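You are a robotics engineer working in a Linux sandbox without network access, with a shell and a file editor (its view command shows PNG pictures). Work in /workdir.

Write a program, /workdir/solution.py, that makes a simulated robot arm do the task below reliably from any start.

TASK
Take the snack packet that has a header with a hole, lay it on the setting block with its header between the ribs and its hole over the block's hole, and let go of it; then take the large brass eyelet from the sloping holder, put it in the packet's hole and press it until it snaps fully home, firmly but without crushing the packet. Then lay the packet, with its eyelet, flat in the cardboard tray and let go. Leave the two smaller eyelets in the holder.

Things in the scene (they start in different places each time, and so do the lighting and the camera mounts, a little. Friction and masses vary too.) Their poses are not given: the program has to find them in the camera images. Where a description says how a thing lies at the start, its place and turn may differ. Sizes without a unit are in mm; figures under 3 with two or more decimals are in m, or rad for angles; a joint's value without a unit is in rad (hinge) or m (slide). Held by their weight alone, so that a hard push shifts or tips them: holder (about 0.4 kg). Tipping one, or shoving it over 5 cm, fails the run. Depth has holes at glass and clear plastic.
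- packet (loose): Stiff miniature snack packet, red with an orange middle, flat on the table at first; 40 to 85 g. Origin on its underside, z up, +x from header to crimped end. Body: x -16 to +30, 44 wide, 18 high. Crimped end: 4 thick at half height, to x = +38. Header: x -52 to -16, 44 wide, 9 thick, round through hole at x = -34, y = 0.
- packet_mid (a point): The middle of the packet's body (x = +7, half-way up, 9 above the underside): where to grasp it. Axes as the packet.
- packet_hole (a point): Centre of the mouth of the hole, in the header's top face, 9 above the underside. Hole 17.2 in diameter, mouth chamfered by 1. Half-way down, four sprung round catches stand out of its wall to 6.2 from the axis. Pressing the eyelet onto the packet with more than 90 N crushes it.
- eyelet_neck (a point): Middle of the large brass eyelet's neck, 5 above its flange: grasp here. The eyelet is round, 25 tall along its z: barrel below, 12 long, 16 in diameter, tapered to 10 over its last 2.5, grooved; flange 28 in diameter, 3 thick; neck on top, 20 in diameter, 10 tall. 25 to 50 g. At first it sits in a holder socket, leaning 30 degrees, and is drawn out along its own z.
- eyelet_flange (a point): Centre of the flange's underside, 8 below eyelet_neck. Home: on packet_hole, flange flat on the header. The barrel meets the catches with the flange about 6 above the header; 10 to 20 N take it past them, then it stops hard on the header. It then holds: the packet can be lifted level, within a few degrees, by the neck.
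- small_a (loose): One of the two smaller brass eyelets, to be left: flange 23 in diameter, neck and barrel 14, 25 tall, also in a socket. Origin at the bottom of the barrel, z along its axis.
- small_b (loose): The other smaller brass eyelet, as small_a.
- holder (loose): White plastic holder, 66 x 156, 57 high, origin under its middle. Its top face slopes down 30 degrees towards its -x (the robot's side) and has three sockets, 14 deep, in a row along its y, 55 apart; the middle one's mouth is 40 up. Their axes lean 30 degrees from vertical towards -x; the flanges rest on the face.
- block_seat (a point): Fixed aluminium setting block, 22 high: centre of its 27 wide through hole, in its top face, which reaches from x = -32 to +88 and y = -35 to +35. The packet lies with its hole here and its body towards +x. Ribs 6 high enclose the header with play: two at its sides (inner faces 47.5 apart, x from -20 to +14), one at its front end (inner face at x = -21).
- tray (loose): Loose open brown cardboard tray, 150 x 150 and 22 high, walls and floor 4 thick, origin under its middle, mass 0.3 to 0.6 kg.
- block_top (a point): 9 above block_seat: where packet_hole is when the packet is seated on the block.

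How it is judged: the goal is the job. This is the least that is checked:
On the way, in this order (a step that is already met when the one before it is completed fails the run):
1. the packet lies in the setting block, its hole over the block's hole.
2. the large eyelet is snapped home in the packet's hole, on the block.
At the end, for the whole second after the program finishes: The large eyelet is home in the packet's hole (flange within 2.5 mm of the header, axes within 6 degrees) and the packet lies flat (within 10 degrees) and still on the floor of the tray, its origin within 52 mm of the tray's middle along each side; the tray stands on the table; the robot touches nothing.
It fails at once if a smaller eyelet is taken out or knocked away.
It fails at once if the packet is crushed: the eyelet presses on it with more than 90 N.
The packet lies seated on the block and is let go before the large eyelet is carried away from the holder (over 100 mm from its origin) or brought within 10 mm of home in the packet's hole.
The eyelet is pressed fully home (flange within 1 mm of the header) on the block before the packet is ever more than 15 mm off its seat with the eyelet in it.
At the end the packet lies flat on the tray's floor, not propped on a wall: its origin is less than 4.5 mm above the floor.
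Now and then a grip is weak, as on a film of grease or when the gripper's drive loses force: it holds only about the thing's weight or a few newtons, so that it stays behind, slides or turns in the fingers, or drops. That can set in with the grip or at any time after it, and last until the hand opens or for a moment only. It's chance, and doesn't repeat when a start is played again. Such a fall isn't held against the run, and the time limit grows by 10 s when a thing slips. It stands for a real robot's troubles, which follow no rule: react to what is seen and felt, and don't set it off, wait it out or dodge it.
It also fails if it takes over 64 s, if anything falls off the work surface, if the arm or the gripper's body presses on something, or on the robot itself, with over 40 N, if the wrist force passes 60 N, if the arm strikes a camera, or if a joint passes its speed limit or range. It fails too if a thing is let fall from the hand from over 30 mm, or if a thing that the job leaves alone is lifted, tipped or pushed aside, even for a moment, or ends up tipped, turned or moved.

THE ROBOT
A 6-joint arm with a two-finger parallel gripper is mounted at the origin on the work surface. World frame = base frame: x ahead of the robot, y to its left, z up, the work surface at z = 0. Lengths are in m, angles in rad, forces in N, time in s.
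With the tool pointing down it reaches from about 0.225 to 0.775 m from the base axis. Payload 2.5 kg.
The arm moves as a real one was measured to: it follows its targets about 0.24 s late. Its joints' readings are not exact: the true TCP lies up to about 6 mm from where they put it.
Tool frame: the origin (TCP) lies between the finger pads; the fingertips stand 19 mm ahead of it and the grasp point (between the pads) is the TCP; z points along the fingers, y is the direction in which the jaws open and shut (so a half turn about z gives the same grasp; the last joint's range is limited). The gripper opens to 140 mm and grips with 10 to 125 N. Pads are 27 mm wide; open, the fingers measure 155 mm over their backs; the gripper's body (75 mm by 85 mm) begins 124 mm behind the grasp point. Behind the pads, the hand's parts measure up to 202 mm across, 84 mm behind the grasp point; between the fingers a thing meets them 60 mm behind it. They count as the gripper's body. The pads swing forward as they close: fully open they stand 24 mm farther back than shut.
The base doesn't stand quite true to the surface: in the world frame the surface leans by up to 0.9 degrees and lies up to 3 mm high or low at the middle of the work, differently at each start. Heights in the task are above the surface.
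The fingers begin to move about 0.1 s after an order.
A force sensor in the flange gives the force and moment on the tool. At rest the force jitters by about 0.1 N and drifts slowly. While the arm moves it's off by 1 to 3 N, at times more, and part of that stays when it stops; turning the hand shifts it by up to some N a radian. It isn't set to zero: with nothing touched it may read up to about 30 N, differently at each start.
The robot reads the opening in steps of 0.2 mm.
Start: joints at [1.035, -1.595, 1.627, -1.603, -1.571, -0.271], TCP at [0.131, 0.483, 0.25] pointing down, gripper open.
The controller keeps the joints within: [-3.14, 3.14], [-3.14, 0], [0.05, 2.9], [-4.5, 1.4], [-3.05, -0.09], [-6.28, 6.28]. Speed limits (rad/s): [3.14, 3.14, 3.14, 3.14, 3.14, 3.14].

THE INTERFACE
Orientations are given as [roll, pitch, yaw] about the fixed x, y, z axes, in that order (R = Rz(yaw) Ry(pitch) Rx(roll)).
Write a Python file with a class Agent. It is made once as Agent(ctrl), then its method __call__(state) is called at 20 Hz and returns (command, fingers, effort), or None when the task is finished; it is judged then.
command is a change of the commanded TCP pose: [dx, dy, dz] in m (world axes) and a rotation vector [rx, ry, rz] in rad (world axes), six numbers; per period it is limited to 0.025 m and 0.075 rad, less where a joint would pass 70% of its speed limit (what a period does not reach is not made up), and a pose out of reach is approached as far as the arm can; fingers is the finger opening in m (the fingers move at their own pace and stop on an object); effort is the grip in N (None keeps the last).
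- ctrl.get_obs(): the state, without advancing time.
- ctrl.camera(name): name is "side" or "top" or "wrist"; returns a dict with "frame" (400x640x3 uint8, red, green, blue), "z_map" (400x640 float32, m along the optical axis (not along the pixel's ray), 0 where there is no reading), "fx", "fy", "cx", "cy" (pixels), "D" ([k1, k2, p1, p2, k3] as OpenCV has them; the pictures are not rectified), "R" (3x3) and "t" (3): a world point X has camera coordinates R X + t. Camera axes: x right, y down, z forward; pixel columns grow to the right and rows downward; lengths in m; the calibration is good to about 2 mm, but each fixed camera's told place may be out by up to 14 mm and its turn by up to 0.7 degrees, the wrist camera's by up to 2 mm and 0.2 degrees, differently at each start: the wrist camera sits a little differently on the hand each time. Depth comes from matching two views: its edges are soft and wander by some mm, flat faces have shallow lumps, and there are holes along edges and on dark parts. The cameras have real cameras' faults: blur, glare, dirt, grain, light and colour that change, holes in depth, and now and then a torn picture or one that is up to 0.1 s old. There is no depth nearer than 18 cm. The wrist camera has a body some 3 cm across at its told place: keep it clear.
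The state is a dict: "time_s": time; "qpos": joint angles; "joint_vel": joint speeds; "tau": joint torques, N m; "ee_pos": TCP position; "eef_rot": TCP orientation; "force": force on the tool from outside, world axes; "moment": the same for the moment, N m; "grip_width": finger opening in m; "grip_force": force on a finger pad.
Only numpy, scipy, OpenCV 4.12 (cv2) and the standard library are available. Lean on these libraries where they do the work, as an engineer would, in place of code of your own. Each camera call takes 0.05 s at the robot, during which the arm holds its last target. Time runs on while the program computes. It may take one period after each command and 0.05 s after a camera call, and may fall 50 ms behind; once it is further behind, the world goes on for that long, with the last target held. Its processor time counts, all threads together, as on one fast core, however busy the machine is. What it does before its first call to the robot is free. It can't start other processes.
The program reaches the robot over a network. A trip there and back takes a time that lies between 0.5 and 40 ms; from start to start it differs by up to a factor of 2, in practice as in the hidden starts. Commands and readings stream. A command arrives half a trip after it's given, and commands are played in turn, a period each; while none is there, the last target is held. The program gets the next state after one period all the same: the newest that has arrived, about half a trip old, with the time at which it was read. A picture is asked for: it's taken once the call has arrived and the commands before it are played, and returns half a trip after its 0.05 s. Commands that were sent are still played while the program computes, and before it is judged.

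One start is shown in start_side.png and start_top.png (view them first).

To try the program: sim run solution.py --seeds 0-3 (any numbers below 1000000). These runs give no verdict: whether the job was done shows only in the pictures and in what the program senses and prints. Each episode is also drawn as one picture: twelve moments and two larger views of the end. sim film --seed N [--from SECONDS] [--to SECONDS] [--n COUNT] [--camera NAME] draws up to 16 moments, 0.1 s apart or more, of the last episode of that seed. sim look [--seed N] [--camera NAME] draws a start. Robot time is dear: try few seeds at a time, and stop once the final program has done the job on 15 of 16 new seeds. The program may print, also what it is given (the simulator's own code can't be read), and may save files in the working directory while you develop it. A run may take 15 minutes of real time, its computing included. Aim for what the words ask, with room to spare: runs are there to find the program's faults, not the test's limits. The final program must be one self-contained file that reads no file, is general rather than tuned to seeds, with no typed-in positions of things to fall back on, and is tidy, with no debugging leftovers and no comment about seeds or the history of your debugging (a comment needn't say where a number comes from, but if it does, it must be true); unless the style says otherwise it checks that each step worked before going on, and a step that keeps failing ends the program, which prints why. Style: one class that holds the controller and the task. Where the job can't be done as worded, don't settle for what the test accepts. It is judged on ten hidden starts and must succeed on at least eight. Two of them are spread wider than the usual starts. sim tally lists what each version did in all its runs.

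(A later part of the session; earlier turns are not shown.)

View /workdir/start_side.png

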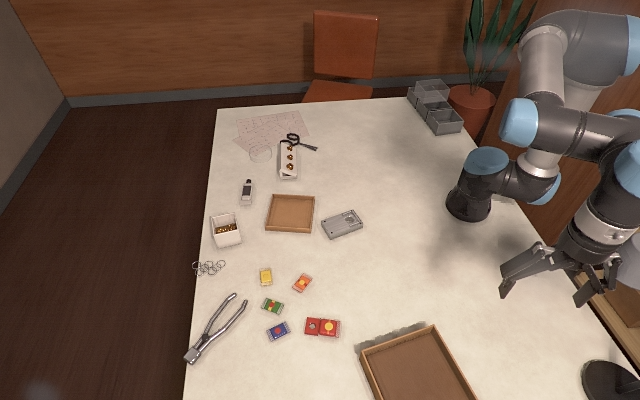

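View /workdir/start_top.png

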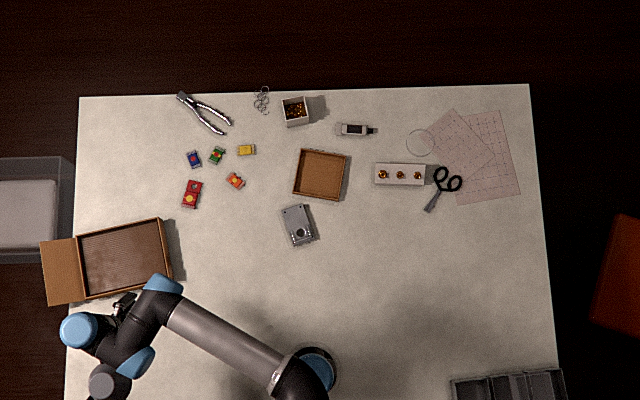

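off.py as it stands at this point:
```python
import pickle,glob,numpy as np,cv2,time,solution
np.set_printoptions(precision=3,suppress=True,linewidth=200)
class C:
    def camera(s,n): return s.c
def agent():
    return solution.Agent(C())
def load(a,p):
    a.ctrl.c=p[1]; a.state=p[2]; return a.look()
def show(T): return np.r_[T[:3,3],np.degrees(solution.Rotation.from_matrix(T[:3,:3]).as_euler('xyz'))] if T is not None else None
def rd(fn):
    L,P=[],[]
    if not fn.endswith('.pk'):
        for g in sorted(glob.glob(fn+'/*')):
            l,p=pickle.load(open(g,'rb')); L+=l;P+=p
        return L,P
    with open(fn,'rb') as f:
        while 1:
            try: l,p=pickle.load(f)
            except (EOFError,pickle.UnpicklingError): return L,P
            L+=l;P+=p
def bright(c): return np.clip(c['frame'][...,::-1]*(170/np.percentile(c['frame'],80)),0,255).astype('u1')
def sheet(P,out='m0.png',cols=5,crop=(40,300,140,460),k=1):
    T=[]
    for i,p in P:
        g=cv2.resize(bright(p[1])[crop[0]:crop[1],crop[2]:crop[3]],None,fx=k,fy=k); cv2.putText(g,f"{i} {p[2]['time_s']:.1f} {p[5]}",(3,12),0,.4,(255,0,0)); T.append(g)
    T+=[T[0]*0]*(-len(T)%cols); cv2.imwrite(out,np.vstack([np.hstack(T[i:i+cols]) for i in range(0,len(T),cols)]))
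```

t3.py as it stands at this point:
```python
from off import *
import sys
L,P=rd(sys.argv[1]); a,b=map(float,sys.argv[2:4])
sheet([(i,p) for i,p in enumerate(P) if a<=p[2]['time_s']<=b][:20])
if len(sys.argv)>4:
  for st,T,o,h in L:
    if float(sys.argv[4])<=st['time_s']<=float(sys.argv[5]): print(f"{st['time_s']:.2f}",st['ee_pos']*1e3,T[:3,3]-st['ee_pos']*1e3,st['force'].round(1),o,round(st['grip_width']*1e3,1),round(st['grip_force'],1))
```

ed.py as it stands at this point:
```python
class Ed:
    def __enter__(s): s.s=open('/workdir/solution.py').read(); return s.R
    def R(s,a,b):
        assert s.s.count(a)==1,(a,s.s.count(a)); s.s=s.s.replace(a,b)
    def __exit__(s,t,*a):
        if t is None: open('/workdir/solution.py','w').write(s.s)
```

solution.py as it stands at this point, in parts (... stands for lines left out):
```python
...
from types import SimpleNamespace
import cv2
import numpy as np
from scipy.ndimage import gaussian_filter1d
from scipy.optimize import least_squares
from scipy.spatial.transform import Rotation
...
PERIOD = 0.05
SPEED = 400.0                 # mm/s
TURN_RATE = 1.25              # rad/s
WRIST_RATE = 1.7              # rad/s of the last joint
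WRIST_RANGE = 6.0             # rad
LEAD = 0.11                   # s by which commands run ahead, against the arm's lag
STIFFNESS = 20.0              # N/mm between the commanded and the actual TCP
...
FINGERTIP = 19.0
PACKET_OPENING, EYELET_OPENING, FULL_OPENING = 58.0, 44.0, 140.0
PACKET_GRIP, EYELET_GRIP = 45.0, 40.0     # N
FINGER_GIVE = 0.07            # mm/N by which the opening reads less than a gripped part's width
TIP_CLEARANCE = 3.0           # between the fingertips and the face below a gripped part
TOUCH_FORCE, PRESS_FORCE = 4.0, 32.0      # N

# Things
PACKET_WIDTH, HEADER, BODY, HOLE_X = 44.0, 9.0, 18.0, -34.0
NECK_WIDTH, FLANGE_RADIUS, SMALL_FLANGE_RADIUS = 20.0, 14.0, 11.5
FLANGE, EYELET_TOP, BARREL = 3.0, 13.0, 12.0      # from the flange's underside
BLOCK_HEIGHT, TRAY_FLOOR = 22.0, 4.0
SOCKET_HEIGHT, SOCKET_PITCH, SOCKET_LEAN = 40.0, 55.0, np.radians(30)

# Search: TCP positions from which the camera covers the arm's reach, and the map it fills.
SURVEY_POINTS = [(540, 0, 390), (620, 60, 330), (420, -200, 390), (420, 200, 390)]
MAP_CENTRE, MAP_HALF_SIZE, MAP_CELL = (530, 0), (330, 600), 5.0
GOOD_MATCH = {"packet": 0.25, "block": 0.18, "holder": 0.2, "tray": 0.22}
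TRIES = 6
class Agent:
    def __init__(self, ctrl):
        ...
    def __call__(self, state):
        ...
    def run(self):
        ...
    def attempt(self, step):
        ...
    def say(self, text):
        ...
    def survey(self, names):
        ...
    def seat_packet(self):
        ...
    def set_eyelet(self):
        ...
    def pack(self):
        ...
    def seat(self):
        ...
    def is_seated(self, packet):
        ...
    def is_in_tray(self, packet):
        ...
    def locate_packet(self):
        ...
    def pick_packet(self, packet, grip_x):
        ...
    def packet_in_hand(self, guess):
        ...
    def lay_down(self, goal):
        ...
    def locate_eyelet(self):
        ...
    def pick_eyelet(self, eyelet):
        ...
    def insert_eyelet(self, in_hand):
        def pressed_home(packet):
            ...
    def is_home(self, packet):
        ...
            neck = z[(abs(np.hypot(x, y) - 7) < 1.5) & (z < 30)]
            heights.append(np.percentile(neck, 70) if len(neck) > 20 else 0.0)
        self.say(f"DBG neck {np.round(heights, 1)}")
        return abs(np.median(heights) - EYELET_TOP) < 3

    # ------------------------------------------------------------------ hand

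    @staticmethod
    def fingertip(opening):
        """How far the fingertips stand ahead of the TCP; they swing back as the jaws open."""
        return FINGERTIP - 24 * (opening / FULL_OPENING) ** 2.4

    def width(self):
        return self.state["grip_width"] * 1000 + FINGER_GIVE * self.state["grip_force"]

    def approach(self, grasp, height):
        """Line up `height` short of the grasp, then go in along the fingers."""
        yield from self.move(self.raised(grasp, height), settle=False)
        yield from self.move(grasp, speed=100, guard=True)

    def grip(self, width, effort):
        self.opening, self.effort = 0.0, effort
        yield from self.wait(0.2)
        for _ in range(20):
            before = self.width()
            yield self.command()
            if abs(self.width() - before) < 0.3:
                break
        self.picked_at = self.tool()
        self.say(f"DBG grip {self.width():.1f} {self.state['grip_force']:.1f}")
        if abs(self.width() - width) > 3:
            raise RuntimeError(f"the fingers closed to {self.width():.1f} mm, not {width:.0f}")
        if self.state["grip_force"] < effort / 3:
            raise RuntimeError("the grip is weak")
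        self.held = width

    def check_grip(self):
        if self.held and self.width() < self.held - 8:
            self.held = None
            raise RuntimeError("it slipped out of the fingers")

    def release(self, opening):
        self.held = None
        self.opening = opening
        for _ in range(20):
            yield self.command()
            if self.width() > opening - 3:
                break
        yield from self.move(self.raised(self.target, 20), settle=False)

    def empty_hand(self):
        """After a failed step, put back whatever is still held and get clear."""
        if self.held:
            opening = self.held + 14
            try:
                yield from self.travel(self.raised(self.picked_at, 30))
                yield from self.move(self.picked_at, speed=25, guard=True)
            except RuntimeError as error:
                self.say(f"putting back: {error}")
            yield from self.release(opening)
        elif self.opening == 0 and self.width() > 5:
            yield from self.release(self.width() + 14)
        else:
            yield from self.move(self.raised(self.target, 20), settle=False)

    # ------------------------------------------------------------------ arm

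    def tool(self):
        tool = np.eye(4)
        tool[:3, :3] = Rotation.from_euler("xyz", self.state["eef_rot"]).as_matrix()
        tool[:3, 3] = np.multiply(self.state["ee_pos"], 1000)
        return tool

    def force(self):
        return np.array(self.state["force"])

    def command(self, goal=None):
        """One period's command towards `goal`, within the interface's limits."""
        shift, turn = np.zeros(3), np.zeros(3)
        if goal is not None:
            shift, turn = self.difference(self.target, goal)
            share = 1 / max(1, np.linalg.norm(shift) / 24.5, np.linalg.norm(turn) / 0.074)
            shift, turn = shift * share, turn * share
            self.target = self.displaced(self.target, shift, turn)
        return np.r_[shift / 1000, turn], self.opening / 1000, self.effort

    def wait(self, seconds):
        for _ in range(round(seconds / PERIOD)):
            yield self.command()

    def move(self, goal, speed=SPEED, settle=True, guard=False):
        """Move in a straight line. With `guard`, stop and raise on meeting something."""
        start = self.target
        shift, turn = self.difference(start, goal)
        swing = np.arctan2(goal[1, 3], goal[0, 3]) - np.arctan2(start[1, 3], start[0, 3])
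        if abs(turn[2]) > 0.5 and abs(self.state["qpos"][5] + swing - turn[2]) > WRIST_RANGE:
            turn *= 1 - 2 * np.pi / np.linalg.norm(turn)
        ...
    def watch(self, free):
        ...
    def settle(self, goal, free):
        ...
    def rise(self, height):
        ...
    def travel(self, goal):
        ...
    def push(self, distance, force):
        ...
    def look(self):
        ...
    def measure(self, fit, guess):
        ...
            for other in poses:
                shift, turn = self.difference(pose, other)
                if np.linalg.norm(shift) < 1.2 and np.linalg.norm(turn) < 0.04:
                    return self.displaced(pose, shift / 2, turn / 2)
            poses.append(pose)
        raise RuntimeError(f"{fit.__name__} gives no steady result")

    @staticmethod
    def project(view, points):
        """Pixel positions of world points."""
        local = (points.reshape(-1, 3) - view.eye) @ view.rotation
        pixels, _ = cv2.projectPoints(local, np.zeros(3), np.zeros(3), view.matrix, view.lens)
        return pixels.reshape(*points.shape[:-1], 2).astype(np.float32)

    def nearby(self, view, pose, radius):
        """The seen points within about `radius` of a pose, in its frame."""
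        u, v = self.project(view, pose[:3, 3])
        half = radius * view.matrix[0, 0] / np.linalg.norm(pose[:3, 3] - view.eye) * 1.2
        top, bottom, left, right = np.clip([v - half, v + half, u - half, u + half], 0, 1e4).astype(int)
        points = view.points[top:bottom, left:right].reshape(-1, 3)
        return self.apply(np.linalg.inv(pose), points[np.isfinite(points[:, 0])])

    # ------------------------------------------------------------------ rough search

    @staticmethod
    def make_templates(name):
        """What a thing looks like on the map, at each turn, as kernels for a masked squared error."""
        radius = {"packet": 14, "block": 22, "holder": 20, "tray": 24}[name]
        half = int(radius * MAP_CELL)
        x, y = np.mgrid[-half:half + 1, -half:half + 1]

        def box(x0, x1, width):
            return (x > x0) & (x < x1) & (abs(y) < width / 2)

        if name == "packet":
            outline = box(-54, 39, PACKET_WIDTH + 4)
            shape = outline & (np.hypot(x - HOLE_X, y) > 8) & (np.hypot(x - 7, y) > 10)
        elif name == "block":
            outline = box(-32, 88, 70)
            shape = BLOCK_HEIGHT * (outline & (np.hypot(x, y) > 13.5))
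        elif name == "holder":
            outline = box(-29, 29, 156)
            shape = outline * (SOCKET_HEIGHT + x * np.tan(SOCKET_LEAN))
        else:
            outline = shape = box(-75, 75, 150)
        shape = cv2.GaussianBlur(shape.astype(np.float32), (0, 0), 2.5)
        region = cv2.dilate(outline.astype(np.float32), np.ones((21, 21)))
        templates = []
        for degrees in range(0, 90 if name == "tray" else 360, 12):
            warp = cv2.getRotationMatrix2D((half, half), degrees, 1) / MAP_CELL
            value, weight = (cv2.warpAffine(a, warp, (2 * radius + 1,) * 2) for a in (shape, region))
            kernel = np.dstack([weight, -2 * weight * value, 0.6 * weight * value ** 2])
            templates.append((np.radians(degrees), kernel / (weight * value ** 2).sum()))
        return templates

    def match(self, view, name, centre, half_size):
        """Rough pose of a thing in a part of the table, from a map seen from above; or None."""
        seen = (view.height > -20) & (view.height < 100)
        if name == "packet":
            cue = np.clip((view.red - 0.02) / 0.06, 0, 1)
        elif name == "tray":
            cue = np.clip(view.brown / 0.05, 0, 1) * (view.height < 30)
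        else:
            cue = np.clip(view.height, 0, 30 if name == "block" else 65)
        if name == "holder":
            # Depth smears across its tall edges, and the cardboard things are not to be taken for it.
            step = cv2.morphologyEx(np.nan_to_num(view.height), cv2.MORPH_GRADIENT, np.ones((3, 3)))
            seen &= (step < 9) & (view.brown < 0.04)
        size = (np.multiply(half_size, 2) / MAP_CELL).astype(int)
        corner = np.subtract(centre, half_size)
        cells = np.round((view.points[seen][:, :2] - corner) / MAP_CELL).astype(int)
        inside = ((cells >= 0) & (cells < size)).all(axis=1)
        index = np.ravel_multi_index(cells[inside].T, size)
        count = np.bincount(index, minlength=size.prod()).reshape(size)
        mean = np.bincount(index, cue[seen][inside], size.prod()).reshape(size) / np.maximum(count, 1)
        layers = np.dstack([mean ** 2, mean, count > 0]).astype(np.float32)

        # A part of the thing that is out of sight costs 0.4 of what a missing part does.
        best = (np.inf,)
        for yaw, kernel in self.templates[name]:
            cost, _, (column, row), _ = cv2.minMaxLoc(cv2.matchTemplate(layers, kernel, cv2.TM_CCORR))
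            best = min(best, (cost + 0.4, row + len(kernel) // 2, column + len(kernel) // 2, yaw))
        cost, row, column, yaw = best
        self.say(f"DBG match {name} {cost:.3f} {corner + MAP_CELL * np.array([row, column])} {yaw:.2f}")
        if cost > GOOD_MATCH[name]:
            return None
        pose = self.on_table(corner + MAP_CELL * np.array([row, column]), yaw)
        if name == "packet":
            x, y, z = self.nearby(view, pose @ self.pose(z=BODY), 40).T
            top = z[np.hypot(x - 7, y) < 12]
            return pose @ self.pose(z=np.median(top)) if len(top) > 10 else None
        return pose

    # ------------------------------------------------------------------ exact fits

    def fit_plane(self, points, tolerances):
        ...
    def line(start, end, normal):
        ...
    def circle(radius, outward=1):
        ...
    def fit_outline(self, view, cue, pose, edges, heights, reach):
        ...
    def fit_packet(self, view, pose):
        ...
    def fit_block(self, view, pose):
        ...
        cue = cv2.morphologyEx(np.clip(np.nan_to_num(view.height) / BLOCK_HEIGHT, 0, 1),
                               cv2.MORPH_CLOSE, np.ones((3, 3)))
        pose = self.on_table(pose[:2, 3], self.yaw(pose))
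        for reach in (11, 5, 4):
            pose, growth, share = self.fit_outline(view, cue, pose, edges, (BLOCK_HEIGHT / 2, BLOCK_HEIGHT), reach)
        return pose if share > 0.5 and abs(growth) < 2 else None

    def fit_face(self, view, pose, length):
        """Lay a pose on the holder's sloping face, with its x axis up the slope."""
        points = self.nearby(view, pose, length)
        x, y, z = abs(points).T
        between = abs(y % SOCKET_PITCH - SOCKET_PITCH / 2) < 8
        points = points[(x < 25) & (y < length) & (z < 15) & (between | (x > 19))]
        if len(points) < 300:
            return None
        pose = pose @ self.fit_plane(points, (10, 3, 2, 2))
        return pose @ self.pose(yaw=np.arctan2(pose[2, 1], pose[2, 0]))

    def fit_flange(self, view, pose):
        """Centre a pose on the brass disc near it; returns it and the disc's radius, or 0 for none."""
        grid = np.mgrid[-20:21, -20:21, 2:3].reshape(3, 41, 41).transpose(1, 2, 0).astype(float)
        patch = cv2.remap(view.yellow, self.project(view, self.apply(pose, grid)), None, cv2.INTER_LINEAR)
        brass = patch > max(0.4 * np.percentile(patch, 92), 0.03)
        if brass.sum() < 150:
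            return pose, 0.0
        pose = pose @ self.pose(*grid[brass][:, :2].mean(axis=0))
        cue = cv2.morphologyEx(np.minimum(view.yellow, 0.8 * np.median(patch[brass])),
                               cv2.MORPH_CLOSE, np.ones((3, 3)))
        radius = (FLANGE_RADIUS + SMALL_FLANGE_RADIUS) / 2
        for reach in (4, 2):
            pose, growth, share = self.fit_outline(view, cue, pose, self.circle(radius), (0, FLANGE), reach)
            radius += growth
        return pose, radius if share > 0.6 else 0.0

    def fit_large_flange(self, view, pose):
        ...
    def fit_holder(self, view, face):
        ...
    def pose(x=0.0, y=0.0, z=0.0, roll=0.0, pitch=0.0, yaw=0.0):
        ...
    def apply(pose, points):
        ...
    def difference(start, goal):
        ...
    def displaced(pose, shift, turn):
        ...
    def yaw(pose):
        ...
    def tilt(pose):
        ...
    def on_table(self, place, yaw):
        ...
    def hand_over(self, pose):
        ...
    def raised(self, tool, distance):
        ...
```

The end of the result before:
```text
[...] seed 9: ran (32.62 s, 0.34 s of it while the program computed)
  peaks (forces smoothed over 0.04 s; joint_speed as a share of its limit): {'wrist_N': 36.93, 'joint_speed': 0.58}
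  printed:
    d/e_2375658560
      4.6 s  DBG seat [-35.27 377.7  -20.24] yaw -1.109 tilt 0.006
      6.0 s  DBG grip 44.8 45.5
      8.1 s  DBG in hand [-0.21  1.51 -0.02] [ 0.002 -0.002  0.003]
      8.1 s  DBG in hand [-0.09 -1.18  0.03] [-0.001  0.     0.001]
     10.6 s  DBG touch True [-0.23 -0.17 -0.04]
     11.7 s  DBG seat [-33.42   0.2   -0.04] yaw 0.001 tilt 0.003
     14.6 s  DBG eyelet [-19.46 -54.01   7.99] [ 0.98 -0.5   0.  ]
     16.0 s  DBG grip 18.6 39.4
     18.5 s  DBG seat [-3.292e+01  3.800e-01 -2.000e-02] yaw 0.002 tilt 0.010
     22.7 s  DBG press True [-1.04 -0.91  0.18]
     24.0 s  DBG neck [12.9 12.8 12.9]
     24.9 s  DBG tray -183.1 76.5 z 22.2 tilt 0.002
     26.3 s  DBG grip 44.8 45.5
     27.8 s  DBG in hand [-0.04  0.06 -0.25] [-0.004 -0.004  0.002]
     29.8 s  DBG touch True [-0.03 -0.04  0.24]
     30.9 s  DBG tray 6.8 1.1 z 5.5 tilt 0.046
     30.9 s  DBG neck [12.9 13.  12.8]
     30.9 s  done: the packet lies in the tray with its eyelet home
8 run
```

```bash
cd /workdir; cat > t6.py <<'E'
from off import *
import sys
a=agent(); a.say=lambda t:0
rows=[]
for f in sys.argv[1:]:
    L,P=rd(f); r=[]; print(f)
    for i,p in enumerate(P):
        if not any(k in p[5] for k in('packet','insert')) or p[2]['time_s']>21: continue
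        a.camera_skew=p[3]; v=load(a,p); T=a.tool()
        g=T@a.pose(pitch=np.pi)@a.pose(x=-4,z=-20.5) if 'hand' in p[5] else p[4]['packet']
        if 'seat_packet' in p[5]:
            F=a.fit_block(v,p[4]['block']); pts=np.array([[-32,-35,22],[-32,35,22],[88,35,22],[88,-35,22]],float)
        else:
            F=a.fit_packet(v,g); pts=np.array([[-52,-22,9],[-52,22,9],[-16,22,9],[-16,-22,9]],float)
        print(i,round(p[2]['time_s'],1),p[5][8:],show(F),show(np.linalg.inv(T)@F@a.pose(pitch=np.pi)) if F is not None else 0,abs(p[2]['joint_vel']).max().round(3))
        if F is None or (i and P[i-1][5]==p[5] and P[i-1][2]['time_s']==p[2]['time_s']): continue
        im=cv2.resize(bright(p[1]),None,fx=3,fy=3); c=a.project(v,a.apply(F,pts))*3+1
        cv2.polylines(im,[c.round().astype(int)],1,(0,255,0)); y=int(c[:2,1].mean())-40; r.append(im[max(y,0):max(y,0)+400,740:1060])
    rows.append(np.hstack((r+[r[0]*0]*5)[:5]))
cv2.imwrite('m0.png',np.vstack(rows))
E
python3 t6.py d/e_2293586760 d/e_2371751037 d/e_2293473173; python3 t3.py d/e_2293473173 0 30 8.5 11.8 | awk 'NR%3==0'  ; python3 t6.py d/e_2293586760 d/e_2371751037 d/e_2293473173 >/dev/null
```

View /workdir/m0.png

```text
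d/e_2293586760
1 4.4 locate_packet [485.497 244.274   5.969  -0.515  -0.547  -7.607] [ 2.765  5.205 50.389  0.502 -0.591 -4.359] 0.032
2 4.4 locate_packet [485.498 244.288   5.949  -0.224  -0.53   -7.584] [ 2.767  5.22  50.408  0.212 -0.573 -4.382] 0.032
3 7.6 packet_in_hand [547.954 -14.089  51.041  -0.508  -0.074 -10.139] [ 4.37   1.638 20.98  -0.001 -0.02  -1.89 ] 0.023
4 7.6 packet_in_hand [547.845 -14.288  51.033  -0.376  -0.015 -10.131] [ 4.435  1.421 20.99  -0.132  0.04  -1.898] 0.023
5 7.6 packet_in_hand [547.415 -15.894  51.061  -0.512   0.052 -10.176] [ 4.521 -0.239 20.977  0.003  0.107 -1.853] 0.023
6 7.6 packet_in_hand [547.371 -15.822  51.057  -0.504   0.025 -10.183] [ 4.579 -0.178 20.98  -0.004  0.08  -1.846] 0.023
7 7.6 seat_packet [468.202  -0.067   5.919  -0.546  -0.035  -9.747] [85.349 -0.87  66.026  0.037  0.016 -2.281] 0.023
8 7.6 seat_packet [468.283   0.015   5.913  -0.54   -0.022  -9.944] [85.287 -0.772 66.03   0.032  0.031 -2.084] 0.023
9 10.9 locate_packet [499.819  -6.58   28.193  -0.528  -0.479 -12.069] [ 8.81  -1.235 50.371  0.496 -0.451  2.118] 0.037
10 10.9 locate_packet [499.987  -6.835  28.255  -0.443  -0.495 -12.466] [ 8.6   -1.458 50.309  0.411 -0.466  2.515] 0.037
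16 17.4 insert_eyelet [500.35   -5.773  28.543  -0.712  -0.45  -10.524] [-14.2     0.604  71.092   0.247  -0.015  -1.746] 0.005
17 17.4 insert_eyelet [500.375  -5.626  28.948  -0.616  -1.124 -10.378] [-14.196   0.75   70.687   0.15   -0.69   -1.886] 0.005
d/e_2371751037
1 5.0 locate_packet [ 551.777  355.939    4.531    0.159   -0.311 -122.178] [ 8.708  1.073 50.35  -0.179 -0.288  2.246] 0.05
2 5.0 locate_packet [ 551.8    355.961    4.475    0.339   -0.251 -122.206] [ 8.738  1.082 50.406 -0.359 -0.228  2.274] 0.05
3 9.5 packet_in_hand [507.073  68.479  48.581  -0.19    0.081  24.745] [ 3.403  0.917 20.84  -0.094  0.003 -0.81 ] 0.047
4 9.5 packet_in_hand [507.073  68.443  48.548  -0.24    0.108  24.821] [ 3.417  0.884 20.873 -0.044  0.03  -0.886] 0.047
5 9.5 packet_in_hand [507.424  67.634  48.593  -0.185   0.077  24.813] [ 3.425  0.002 20.833 -0.099 -0.002 -0.878] 0.047
6 9.5 packet_in_hand [507.402  67.661  48.546  -0.301   0.155  24.802] [ 3.434  0.036 20.88   0.016  0.077 -0.867] 0.047
7 9.5 seat_packet [433.432  36.111   4.277  -0.274  -0.006  17.992] [83.786  1.43  65.247 -0.018 -0.05   5.943] 0.047
8 9.5 seat_packet [433.398  36.023   4.278  -0.266  -0.009  18.542] [83.853  1.363 65.246 -0.025 -0.056  5.393] 0.047
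9 12.9 locate_packet [465.085  46.154  26.385  -0.42   -0.261  18.052] [ 7.758 -0.356 50.572  0.395 -0.24   0.172] 0.029
10 12.9 locate_packet [464.947  46.09   26.447  -0.183  -0.342  17.941] [ 7.909 -0.374 50.51   0.158 -0.321  0.283] 0.029
16 19.6 insert_eyelet [467.532  46.52   26.91   -0.672  -0.717  17.222] [-16.338  -0.722  70.957   0.403  -0.434   0.795] 0.006
17 19.6 insert_eyelet [467.551  47.257  26.945  -0.434  -0.779  18.31 ] [-16.584  -0.027  70.92    0.16   -0.501  -0.291] 0.006
d/e_2293473173
1 4.5 locate_packet [514.921 293.118   5.209  -1.193  -1.159  55.744] [ 1.845 -2.605 49.909  1.223 -1.193  4.23 ] 0.028
2 4.5 locate_packet [514.845 293.173   5.25   -1.259  -1.277  55.935] [ 1.835 -2.511 49.868  1.29  -1.311  4.039] 0.028
3 7.9 packet_in_hand [541.805 -78.056  49.217  -0.341  -1.252  11.897] [ 3.953  0.462 21.038 -0.089 -0.026  0.114] 0.022
4 7.9 packet_in_hand [541.708 -78.187  49.291  -0.257  -1.397  11.879] [ 4.074  0.353 20.961 -0.174 -0.171  0.133] 0.022
5 7.9 packet_in_hand [541.726 -78.511  49.305  -0.146  -1.324  11.84 ] [ 4.123  0.033 20.949 -0.283 -0.098  0.172] 0.022
6 7.9 packet_in_hand [541.683 -78.371  49.312  -0.235  -1.272  11.898] [ 4.135  0.179 20.941 -0.196 -0.046  0.113] 0.022
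7 7.9 seat_packet [462.278 -91.503   1.975  -0.415  -1.194  10.268] [85.529  4.204 66.518  0.019  0.044  1.742] 0.022
8 7.9 seat_packet [462.42  -91.472   2.004  -0.426  -1.183  10.209] [85.383  4.203 66.492  0.032  0.055  1.802] 0.022
9 12.7 locate_packet [496.182 -85.147  24.862  -0.669  -1.404  10.506] [ 6.287  0.218 50.623  0.642 -1.36  -0.262] 0.036
10 12.7 locate_packet [496.291 -84.893  24.884  -0.32   -1.367  10.846] [ 6.136  0.448 50.601  0.293 -1.322 -0.602] 0.036
16 19.0 insert_eyelet [496.747 -85.009  25.306  -0.851  -1.782  10.339] [-14.468  -0.44   70.985   0.396  -0.428   0.338] 0.004
17 19.0 insert_eyelet [496.815 -85.197  25.236  -0.51   -1.761  10.195] [-14.498  -0.636  71.058   0.058  -0.406   0.481] 0.004
8.64 [538.697 -78.767  69.273] [-52.681  -7.457  -9.945] [ 1.1 -0.1 -0.4] 0.0 41.5 46.0
8.79 [512.455 -82.917  64.544] [-13.82   -1.48   -2.838] [-2.3 -0.8 -0.2] 0.0 41.5 46.0
8.94 [499.626 -84.504  62.101] [-0.832  0.048 -7.922] [-0.8 -0.7 -0.5] 0.0 41.5 46.0
9.09 [498.638 -84.573  60.196] [  0.321   0.055 -13.757] [-1.2 -0.8  0.1] 0.0 41.5 46.0
9.24 [498.743 -84.487  53.285] [ 0.146 -0.006 -3.575] [-1.4 -1.1  0. ] 0.0 41.5 46.0
9.39 [498.75  -84.46   49.855] [ 0.152 -0.037 -0.746] [-1.7 -1.1 -1.2] 0.0 41.5 46.0
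9.54 [498.854 -84.486  49.551] [ 0.071 -0.019 -1.499] [-1.5 -0.9 -0.4] 0.0 41.5 46.0
9.69 [498.875 -84.486  48.84 ] [ 0.064 -0.025 -1.499] [-1.4 -0.8 -0.2] 0.0 41.5 46.0
9.84 [498.888 -84.485  48.1  ] [ 0.067 -0.031 -1.499] [-1.2 -0.9 -0.2] 0.0 41.5 46.0
9.99 [498.904 -84.493  47.358] [ 0.067 -0.03  -1.499] [-1.3 -0.9  0.1] 0.0 41.5 46.0
10.14 [498.916 -84.492  46.614] [ 0.071 -0.036 -1.499] [-1.5 -0.6  0.4] 0.0 41.5 46.0
10.29 [498.939 -84.503  45.878] [ 0.063 -0.032 -1.499] [-0.8 -1.6  0.3] 0.0 43.7 7.2
10.44 [499.011 -84.528  45.208] [ 0.006 -0.012 -1.5  ] [-2.3 -0.9  0.5] 0.0 43.7 6.1
10.59 [499.034 -84.527  44.501] [-0.002 -0.018 -1.5  ] [-1.9 -0.2  0.9] 0.0 43.7 6.1
10.74 [499.042 -84.52   43.787] [ 0.006 -0.03  -1.5  ] [-1.  -0.9  0.6] 0.0 43.7 6.1
10.89 [499.06  -84.525  43.09 ] [ 0.002 -0.031 -1.5  ] [-1.3 -0.7  1. ] 0.0 43.7 6.1
11.04 [499.071 -84.519  42.376] [ 0.007 -0.043 -1.5  ] [-1.3 -0.9  1.2] 0.0 43.7 6.1
11.19 [499.086 -84.526  41.669] [ 0.006 -0.041 -1.5  ] [-1.  -0.   1.3] 0.0 43.7 6.1
11.34 [499.101 -84.533  40.962] [ 0.007 -0.04  -1.5  ] [-1.2 -0.7  0.6] 0.0 43.7 6.1
11.49 [499.114 -84.539  40.256] [ 0.009 -0.04  -1.5  ] [-1.8 -0.8  0.4] 0.0 43.7 6.1
11.64 [499.376 -84.653  39.817] [-0.192  0.085  0.23 ] [-2.1 -0.5  7.4] 58.0 43.9 7.0
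11.79 [499.458 -84.697  39.788] [-0.274  0.13   0.259] [-1.8 -1.  -0.2] 58.0 47.8 0.0
```

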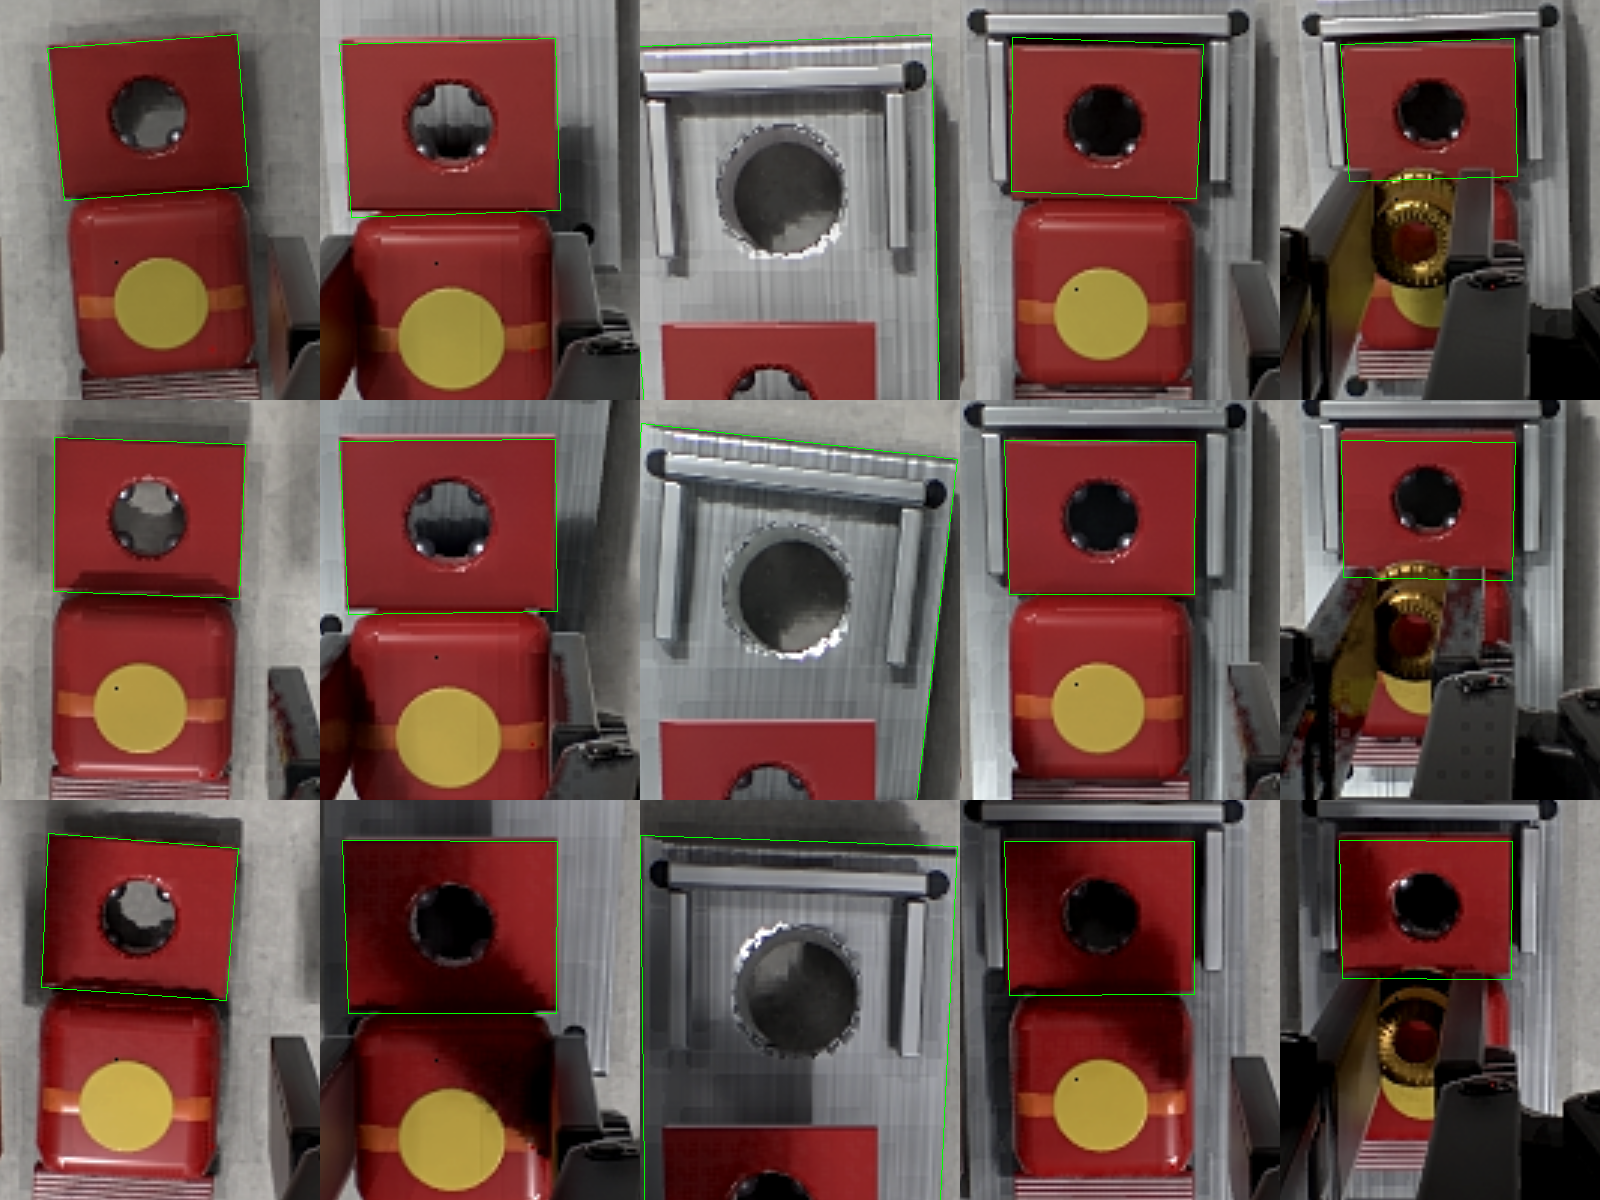

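```bash
cd /workdir; cp solution.py v1.py; python3 - <<'E'
from ed import *
with Ed() as R:
    s=open('solution.py').read()
    a=s.index("    @staticmethod\n    def line("); b=s.index("    def fit_face(")
    R(s[a:b],'''    @staticmethod
    def line(start, end, normal, heights):
        """Points on a straight edge, as rows of x, y, the outward normal, and its foot's and top's z."""
        count = int(np.linalg.norm(np.subtract(end, start)) / 1.5)
        return np.c_[np.linspace(start, end, count), np.tile((*normal, *heights), (count, 1))]

    @staticmethod
    def circle(x, radius, heights, outward=1):
        """The same for a round edge; `outward` is -1 for a hole."""
        angles = np.linspace(0, 2 * np.pi, 36, endpoint=False)
        normals = np.c_[np.cos(angles), np.sin(angles)]
        return np.c_[(x, 0) + radius * normals, outward * normals, np.tile(heights, (len(angles), 1))]

    def fit_outline(self, view, cue, pose, edges, reach):
        """Slide and turn a pose in its plane until its edges lie where `cue` falls most steeply.

        An edge is seen at the foot of a wall that faces the camera, else at its top.
        Returns the pose, how much larger the outline is, and the share of the edges that fit.
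        """
        places, normals = edges[:, :2], edges[:, 2:4]
        eye = self.apply(np.linalg.inv(pose), view.eye)
        z = np.where(((eye[:2] - places) * normals).sum(axis=1) > 0, edges[:, 4], edges[:, 5])
        offsets = np.linspace(-reach, reach, 33)
        probes = np.c_[places, z][:, None] + offsets[:, None] * np.c_[normals, 0 * z][:, None]
        pixels = self.project(view, self.apply(pose, probes))
        profiles = cv2.remap(cue, pixels, None, cv2.INTER_LINEAR)
        fall = -gaussian_filter1d(profiles, 2, axis=1, order=1, mode="nearest")
        clear = fall.max(axis=1) > max(0.3 * np.percentile(fall.max(axis=1), 75), 0.02)
        if clear.sum() < 10:
            return pose, 0.0, 0.0
        found = offsets[fall.argmax(axis=1)][clear]
        arms = places[:, 0] * normals[:, 1] - places[:, 1] * normals[:, 0]
        design = np.c_[normals, arms / 30, np.ones(len(edges))][clear]
        fit = least_squares(lambda p: np.r_[design @ p - found, 0.05 * p], np.zeros(4),
                            loss="soft_l1", f_scale=0.3, xtol=1e-3)
        x, y, turn, growth = fit.x
        return pose @ self.pose(x, y, yaw=turn / 30), growth, (abs(fit.fun[:-4]) < 1).sum() / len(edges)

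    @staticmethod
    def saturated(cue, level):
        """A cue scaled to 0..1, flat above `level`, with glints and specks closed."""
        return cv2.morphologyEx(np.clip(cue / np.float32(level), 0, 1), cv2.MORPH_CLOSE, np.ones((3, 3)))

    def sample(self, view, cue, pose, points):
        pixels = self.project(view, self.apply(pose, points))
        return cv2.remap(cue, pixels[None], None, cv2.INTER_LINEAR)[0]

    def fit_packet(self, view, pose):
        """Height and tilt from the depth of its two top faces, the rest from the edges of its red."""
        edges = np.vstack([self.line((-52, -20), (-52, 20), (-1, 0), (0, HEADER)),
                           self.line((-50, 22), (-19, 22), (0, 1), (0, HEADER)),
                           self.line((-50, -22), (-19, -22), (0, -1), (0, HEADER)),
                           self.circle(HOLE_X, 8.6, (HEADER - 1, HEADER - 1), -1),
                           self.circle(BODY_X, DISC_RADIUS, (BODY, BODY), -1)])
        inside = self.circle(HOLE_X, 16, (HEADER, HEADER))[:, (0, 1, 5)]
        cue = self.saturated(view.red, max(0.6 * np.median(self.sample(view, view.red, pose, inside)), 0.04))
        for reach in (10, 4, 2.5):
            x, y, z = self.nearby(view, pose @ self.pose(x=-10, z=HEADER), 50).T
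            x -= 10
            header = (abs(x - HOLE_X) < 15) & (abs(y) < 19) & (np.hypot(x - HOLE_X, y) > 15.5) & (abs(z) < 20)
            body = (abs(x - BODY_X) < 14) & (abs(y) < 13) & (abs(z - BODY + HEADER) < 20)
            if header.sum() < 60:
                return None
            z = z - body * (BODY - HEADER)
            pose = pose @ self.fit_plane(np.c_[x, y, z][header | body], (20, 5, 2))
            pose, growth, share = self.fit_outline(view, cue, pose, edges, reach)
        self.dbg = growth, share
        return pose if share > 0.5 and abs(growth) < 1.2 else None

    def fit_block(self, view, pose):
        """From the depth outline of its front end and its hole."""
        heights = BLOCK_HEIGHT / 2, BLOCK_HEIGHT
        edges = np.vstack([self.line((-32, -32), (-32, 32), (-1, 0), heights),
                           self.line((-29, 35), (20, 35), (0, 1), heights),
                           self.line((-29, -35), (20, -35), (0, -1), heights),
                           self.circle(0, 13.5, heights, -1)])
        cue = self.saturated(np.nan_to_num(view.height), BLOCK_HEIGHT)
        pose = self.on_table(pose[:2, 3], self.yaw(pose))
        for reach in (11, 5, 4):
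            pose, growth, share = self.fit_outline(view, cue, pose, edges, reach)
        self.dbg = growth, share
        return pose if share > 0.5 and abs(growth) < 2 else None

''')
    a=s.index("        grid = np.mgrid[-20:21"); b=s.index("            radius += growth")
    R(s[a:b],'''        grid = np.mgrid[-22:23, -22:23, 2:3].reshape(3, -1).T.astype(float)
        patch = self.sample(view, view.yellow, pose, grid)
        brass = patch > max(0.4 * np.percentile(patch, 92), 0.03)
        if brass.sum() < 150:
            return pose, 0.0
        pose = pose @ self.pose(*grid[brass, :2].mean(axis=0))
        cue = self.saturated(view.yellow, 0.8 * np.median(patch[brass]))
        radius = (FLANGE_RADIUS + SMALL_FLANGE_RADIUS) / 2
        for reach in (4, 2):
            pose, growth, share = self.fit_outline(view, cue, pose, self.circle(0, radius, (0, FLANGE)), reach)
''')
    R("NECK_WIDTH, FLANGE_RADIUS","BODY_X, DISC_RADIUS = 7.0, 10.5                   # the disc printed on the body's middle\nNECK_WIDTH, FLANGE_RADIUS")
E
cat > t7.py <<'E'
from off import *
import sys
a=agent(); a.say=lambda t:0
for f in sorted(glob.glob('d/e_*')):
    L,P=rd(f); print(f); seen=set()
    for i,p in enumerate(P):
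        if not any(k in p[5] for k in('measure/locate_packet','insert','in_hand','seat_packet')) : continue
        if (p[5],p[2]['time_s']) in seen: continue
        seen.add((p[5],p[2]['time_s']))
        a.camera_skew=p[3]; v=load(a,p); T=a.tool()
        if 'seat_packet' in p[5]: F=a.fit_block(v,p[4]['block']); print('    block',np.array(a.dbg)); continue
        g=T@a.pose(pitch=np.pi)@a.pose(x=-4,z=-20.5) if 'hand' in p[5] else p[4]['packet']
        F=a.fit_packet(v,g); dbg=a.dbg
        if F is None: print(p[5],None,dbg); continue
        c=a.saturated(v.red,.2); D,gr,sh=a.fit_outline(v,c,F@a.pose(x=7),a.circle(0,10.5,(18,18),-1),2)
        H,gh,sh2=a.fit_outline(v,c,F@a.pose(x=-34),a.circle(0,8.6,(8,8),-1),2)
        print(f"{p[2]['time_s']:5.1f} {p[5][8:]:15}",show(np.linalg.inv(T@a.pose(pitch=np.pi))@F if 'hand' in p[5] else F@a.pose(x=-34))[[0,1,2,5]].round(1),np.round(dbg,2),'disc',show(np.linalg.inv(F)@D)[:2].round(1),round(gr,1),'hole',show(np.linalg.inv(F)@H)[:2].round(1),round(gh,1))
E
python3 t7.py
```

```text
d/e_2293388307
  4.5 locate_packet   [423.3 214.9   4.4 -16.6] [0.21 0.82] disc [8.9 0.1] -0.4 hole [-34.6   0.3] 0.4
  7.9 packet_in_hand  [ -4.1   1.  -20.8   0.2] [0.14 0.82] disc [ 8.8 -0. ] -0.5 hole [-34.6   0.4] -0.1
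    block [-0.148  0.972]
 11.2 locate_packet   [ 493.1 -123.2   23.4  -10.9] [0.63 0.84] disc [ 8.7 -0. ] -0.4 hole [-34.5   0. ] 0.5
 17.6 insert_eyelet   [ 493.2 -123.3   23.4  -12.1] [0.54 0.71] disc [7. 0.] 0.0 hole [-34.7   0.2] 0.6
 22.9 locate_packet   [ 496.  -124.3   23.5  -11.1] [0.69 0.6 ] disc [ 8.7 -0. ] -0.4 hole [-34.   0.] 0.0
 23.7 locate_packet   [ 495.8 -124.4   23.5  -11.1] [0.58 0.6 ] disc [8.6 0. ] -0.4 hole [-34.   0.] 0.0
 26.5 packet_in_hand  [  0.3   0.4 -20.8   0.2] [0.51 0.6 ] disc [8.5 0. ] -0.5 hole [-34.   0.] 0.0
 29.5 locate_packet   [573.7  54.5  10.7 -10.7] [0.46 0.61] disc [8.5 0. ] -0.5 hole [-34.   0.] 0.0
d/e_2293473173
  4.5 locate_packet   [495.8 265.    4.5  55.9] [0.3  0.75] disc [9.2 0.1] -0.6 hole [-34.6   0.3] 0.7
  7.9 packet_in_hand  [ -3.7   0.5 -21.    0.1] [-0.01  0.86] disc [8.5 0.1] -0.6 hole [-34.6  -0.1] 0.5
    block [-0.253  0.915]
 12.7 locate_packet   [462.6 -91.5  24.   10.4] [0.58 0.81] disc [ 8.9 -0. ] -0.6 hole [-34.4  -0.1] 0.6
 19.0 insert_eyelet   [463.  -91.3  24.2   9.3] [0.58 0.61] disc [8.2 0.7] -0.7 hole [-35.   0.] 0.8
 24.5 locate_packet   [465.6 -91.4  24.2  10.1] [0.41 0.64] disc [8.6 0.3] -0.6 hole [-32.8  -0.9] -1.1
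 27.8 packet_in_hand  [  0.4   0.6 -21.1   0.5] [0.23 0.6 ] disc [ 8.3 -0. ] -0.6 hole [-34.  -0.] 0.0
 30.9 locate_packet   [618.4  19.7  12.5  10.8] [0.12 0.61] disc [8.4 0.1] -0.6 hole [-34.  -0.] 0.0
d/e_2293532441
  4.7 locate_packet   [504.9 210.9   3.7 -93.5] [0.3 0.8] disc [ 9.  -0.1] -0.6 hole [-34.7   0. ] 0.6
  8.5 packet_in_hand  [ -4.5   1.  -20.8   0.2] [0.4 0.8] disc [8.9 0.1] -0.5 hole [-34.9   0.4] 0.6
    block [-0.102  0.958]
 11.8 locate_packet   [503.9  66.7  23.8  -1.6] [0.59 0.8 ] disc [ 8.9 -0. ] -0.5 hole [-34.9   0.3] 0.8
 19.1 insert_eyelet   [504.1  66.9  23.9  -3.1] [0.44 0.68] disc [ 7.7 -0.5] -0.4 hole [-35.    0.2] 0.8
 24.6 locate_packet   [507.4  66.9  23.8   0.6] [0.41 0.64] disc [8.5 0.1] -0.5 hole [-33.3  -0.9] -0.8
 25.4 locate_packet   [507.3  66.9  23.8   0.3] [0.46 0.61] disc [8.6 0. ] -0.5 hole [-33.4  -0.9] -0.8
 28.3 packet_in_hand  [  0.1   0.4 -20.7   0.1] [0.34 0.62] disc [8.7 0. ] -0.5 hole [-32.6  -1.1] -0.9
 31.3 locate_packet   [ 588.5 -150.6    6.6    1. ] [0.41 0.61] disc [8.7 0.2] -0.6 hole [-34.  -0.] 0.0
d/e_2293586760
  4.4 locate_packet   [451.8 248.8   5.6  -8.1] [0.15 0.83] disc [ 8.5 -0.1] -0.6 hole [-34.6  -0. ] 0.5
  7.6 packet_in_hand  [ -4.6   0.8 -21.    0.4] [0.12 0.78] disc [ 8.7 -0.2] -0.6 hole [-34.7  -0.1] 0.5
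    block [-0.293  0.951]
 10.9 locate_packet   [467.    0.2  27.9 -11. ] [0.88 0.71] disc [9.9 0. ] -0.3 hole [-33.3  -0.2] 0.8
 17.4 insert_eyelet   [466.8   0.4  28.3 -12. ] [0.8  0.57] disc [7. 0.] 0.0 hole [-33.5   0. ] 0.9
 23.8 locate_packet   [466.9   2.6  28.  -10.6] [0.49 0.55] disc [ 9.4 -0.2] -0.5 hole [-34.   0.] 0.0
 24.6 locate_packet   [467.1   2.5  28.  -10.5] [0.53 0.56] disc [ 9.4 -0.1] -0.5 hole [-34.   0.] 0.0
 27.4 packet_in_hand  [  1.5  -0.6 -21.1  -0.1] [0.42 0.61] disc [ 8.5 -0.1] -0.6 hole [-34.   0.] 0.0
 30.6 locate_packet   [643.2   5.1  12.3 -11.5] [0.36 0.6 ] disc [ 8.3 -0.1] -0.6 hole [-34.  -0.] 0.0
d/e_2361783497
  4.4 locate_packet   [485.8 266.6   8.8   4.4] [0.17 0.83] disc [ 8.9 -0.1] -0.5 hole [-34.2  -0. ] -0.0
  7.6 packet_in_hand  [ -5.    1.2 -20.8   0.2] [0.09 0.78] disc [8.9 0. ] -0.4 hole [-34.4  -0.2] -0.1
    block [-0.02   0.937]
 11.0 locate_packet   [453.8 -10.6  30.    2.2] [0.31 0.82] disc [ 9.1 -0.1] -0.4 hole [-34.1  -0. ] 0.1
 17.4 insert_eyelet   [454.1 -10.8  30.2   1.3] [0.05 0.72] disc [7. 0.] 0.0 hole [-34.4   0.1] 0.0
 22.8 locate_packet   [457.5 -10.9  30.1   2.8] [0.25 0.58] disc [8.2 0.1] -0.5 hole [-34.   0.] 0.0
 25.9 packet_in_hand  [ -0.4   0.5 -21.    0.4] [0.58 0.61] disc [8.6 0. ] -0.4 hole [-34.   0.] 0.0
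 29.0 locate_packet   [648.5 -46.1  13.9   1.8] [0.48 0.63] disc [8.5 0.2] -0.6 hole [-34.  -0.] 0.0
d/e_2365747643
  5.5 locate_packet   [459.7 342.5   9.8 101. ] [0.18 0.83] disc [ 9.  -0.2] -0.6 hole [-34.3  -0. ] 0.3
  9.4 packet_in_hand  [ -4.1   0.  -20.8   0.1] [0.1  0.83] disc [9.  0.3] -0.6 hole [-34.5   0.2] 0.2
    block [-0.126  0.93 ]
 12.7 locate_packet   [480.4 -77.8  26.3  -3.3] [0.44 0.85] disc [9.2 0.1] -0.6 hole [-34.1   0.1] 0.5
 22.6 insert_eyelet   [480.8 -77.8  26.4  -3.9] [0.11 0.73] disc [8.9 0.4] -0.2 hole [-34.7   0. ] 0.4
 28.1 locate_packet   [483.9 -78.2  26.3  -3. ] [0.33 0.6 ] disc [ 8.5 -0. ] -0.6 hole [-34.  -0.] 0.0
 28.9 locate_packet   [483.8 -78.3  26.3  -3. ] [0.33 0.6 ] disc [ 8.9 -0. ] -0.6 hole [-34.   0.] 0.0
 31.9 packet_in_hand  [  0.5   1.  -20.9   0.5] [0.29 0.6 ] disc [8.5 0. ] -0.6 hole [-34.   0.] 0.0
 34.9 locate_packet   [642.7 141.1  15.7  -3.3] [0.47 0.6 ] disc [8.9 0. ] -0.6 hole [-34.   0.] 0.0
d/e_2371751037
  5.0 locate_packet   [ 569.8  384.4    4.4 -122.3] [0.12 0.83] disc [ 8.9 -0.1] -0.3 hole [-34.4  -0. ] 0.4
  9.5 packet_in_hand  [ -3.6   0.5 -20.8   0.2] [0.03 0.83] disc [ 8.6 -0.2] -0.4 hole [-34.9  -0.2] 0.3
    block [-0.214  0.937]
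 12.9 locate_packet   [432.9  35.6  26.2  17.8] [0.65 0.8 ] disc [ 9.3 -0.2] -0.3 hole [-34.1  -0.1] 0.5
 19.6 insert_eyelet   [432.8  35.6  26.4  17.8] [0.81 0.68] disc [7. 0.] 0.0 hole [-33.9  -0.3] 0.7
 25.0 locate_packet   [438.1  36.7  26.3  18. ] [0.4 0.6] disc [ 8.3 -0.2] -0.5 hole [-34.   0.] 0.0
 25.8 locate_packet   [438.   36.6  26.4  17.9] [0.37 0.61] disc [ 8.4 -0.2] -0.5 hole [-34.  -0.] 0.0
 28.6 packet_in_hand  [ -0.   -0.6 -21.   -0.2] [0.31 0.62] disc [ 8.4 -0.2] -0.5 hole [-34.   0.] 0.0
 31.7 locate_packet   [554.8 -78.2  11.4  17.7] [0.52 0.6 ] disc [ 8.3 -0.3] -0.5 hole [-34.   0.] 0.0
d/e_2375658560
  4.6 locate_packet   [375.1 349.5   2.9 -51.2] [0.11 0.82] disc [ 9.  -0.1] -0.4 hole [-34.5   0. ] 0.1
  8.1 packet_in_hand  [ -4.1   1.4 -20.8   0.3] [0.18 0.78] disc [8.7 0.1] -0.4 hole [-34.6   0.3] 0.3
    block [-0.286  0.901]
 11.7 locate_packet   [455.4 -21.3  26.   18. ] [0.48 0.86] disc [8.7 0. ] -0.4 hole [-34.6  -0.1] 0.5
 18.5 insert_eyelet   [455.4 -21.2  26.1  17.7] [0.47 0.72] disc [10.7 -0.9] 1.9 hole [-34.6   0.1] 0.6
 24.0 locate_packet   [458.6 -20.4  26.1  21.5] [0.59 0.61] disc [8.4 0.1] -0.4 hole [-34.  -0.] 0.0
 24.9 locate_packet   [458.6 -20.5  26.2  21.5] [0.66 0.6 ] disc [8.4 0. ] -0.5 hole [-34.   0.] 0.0
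 27.8 packet_in_hand  [ -0.1   0.4 -21.    0.3] [0.45 0.61] disc [ 8.6 -0. ] -0.4 hole [-34.  -0.] 0.0
 30.9 locate_packet   [660.  -55.1  10.3  22.1] [0.4 0.6] disc [ 8.6 -0. ] -0.4 hole [-34.  -0.] 0.0
```

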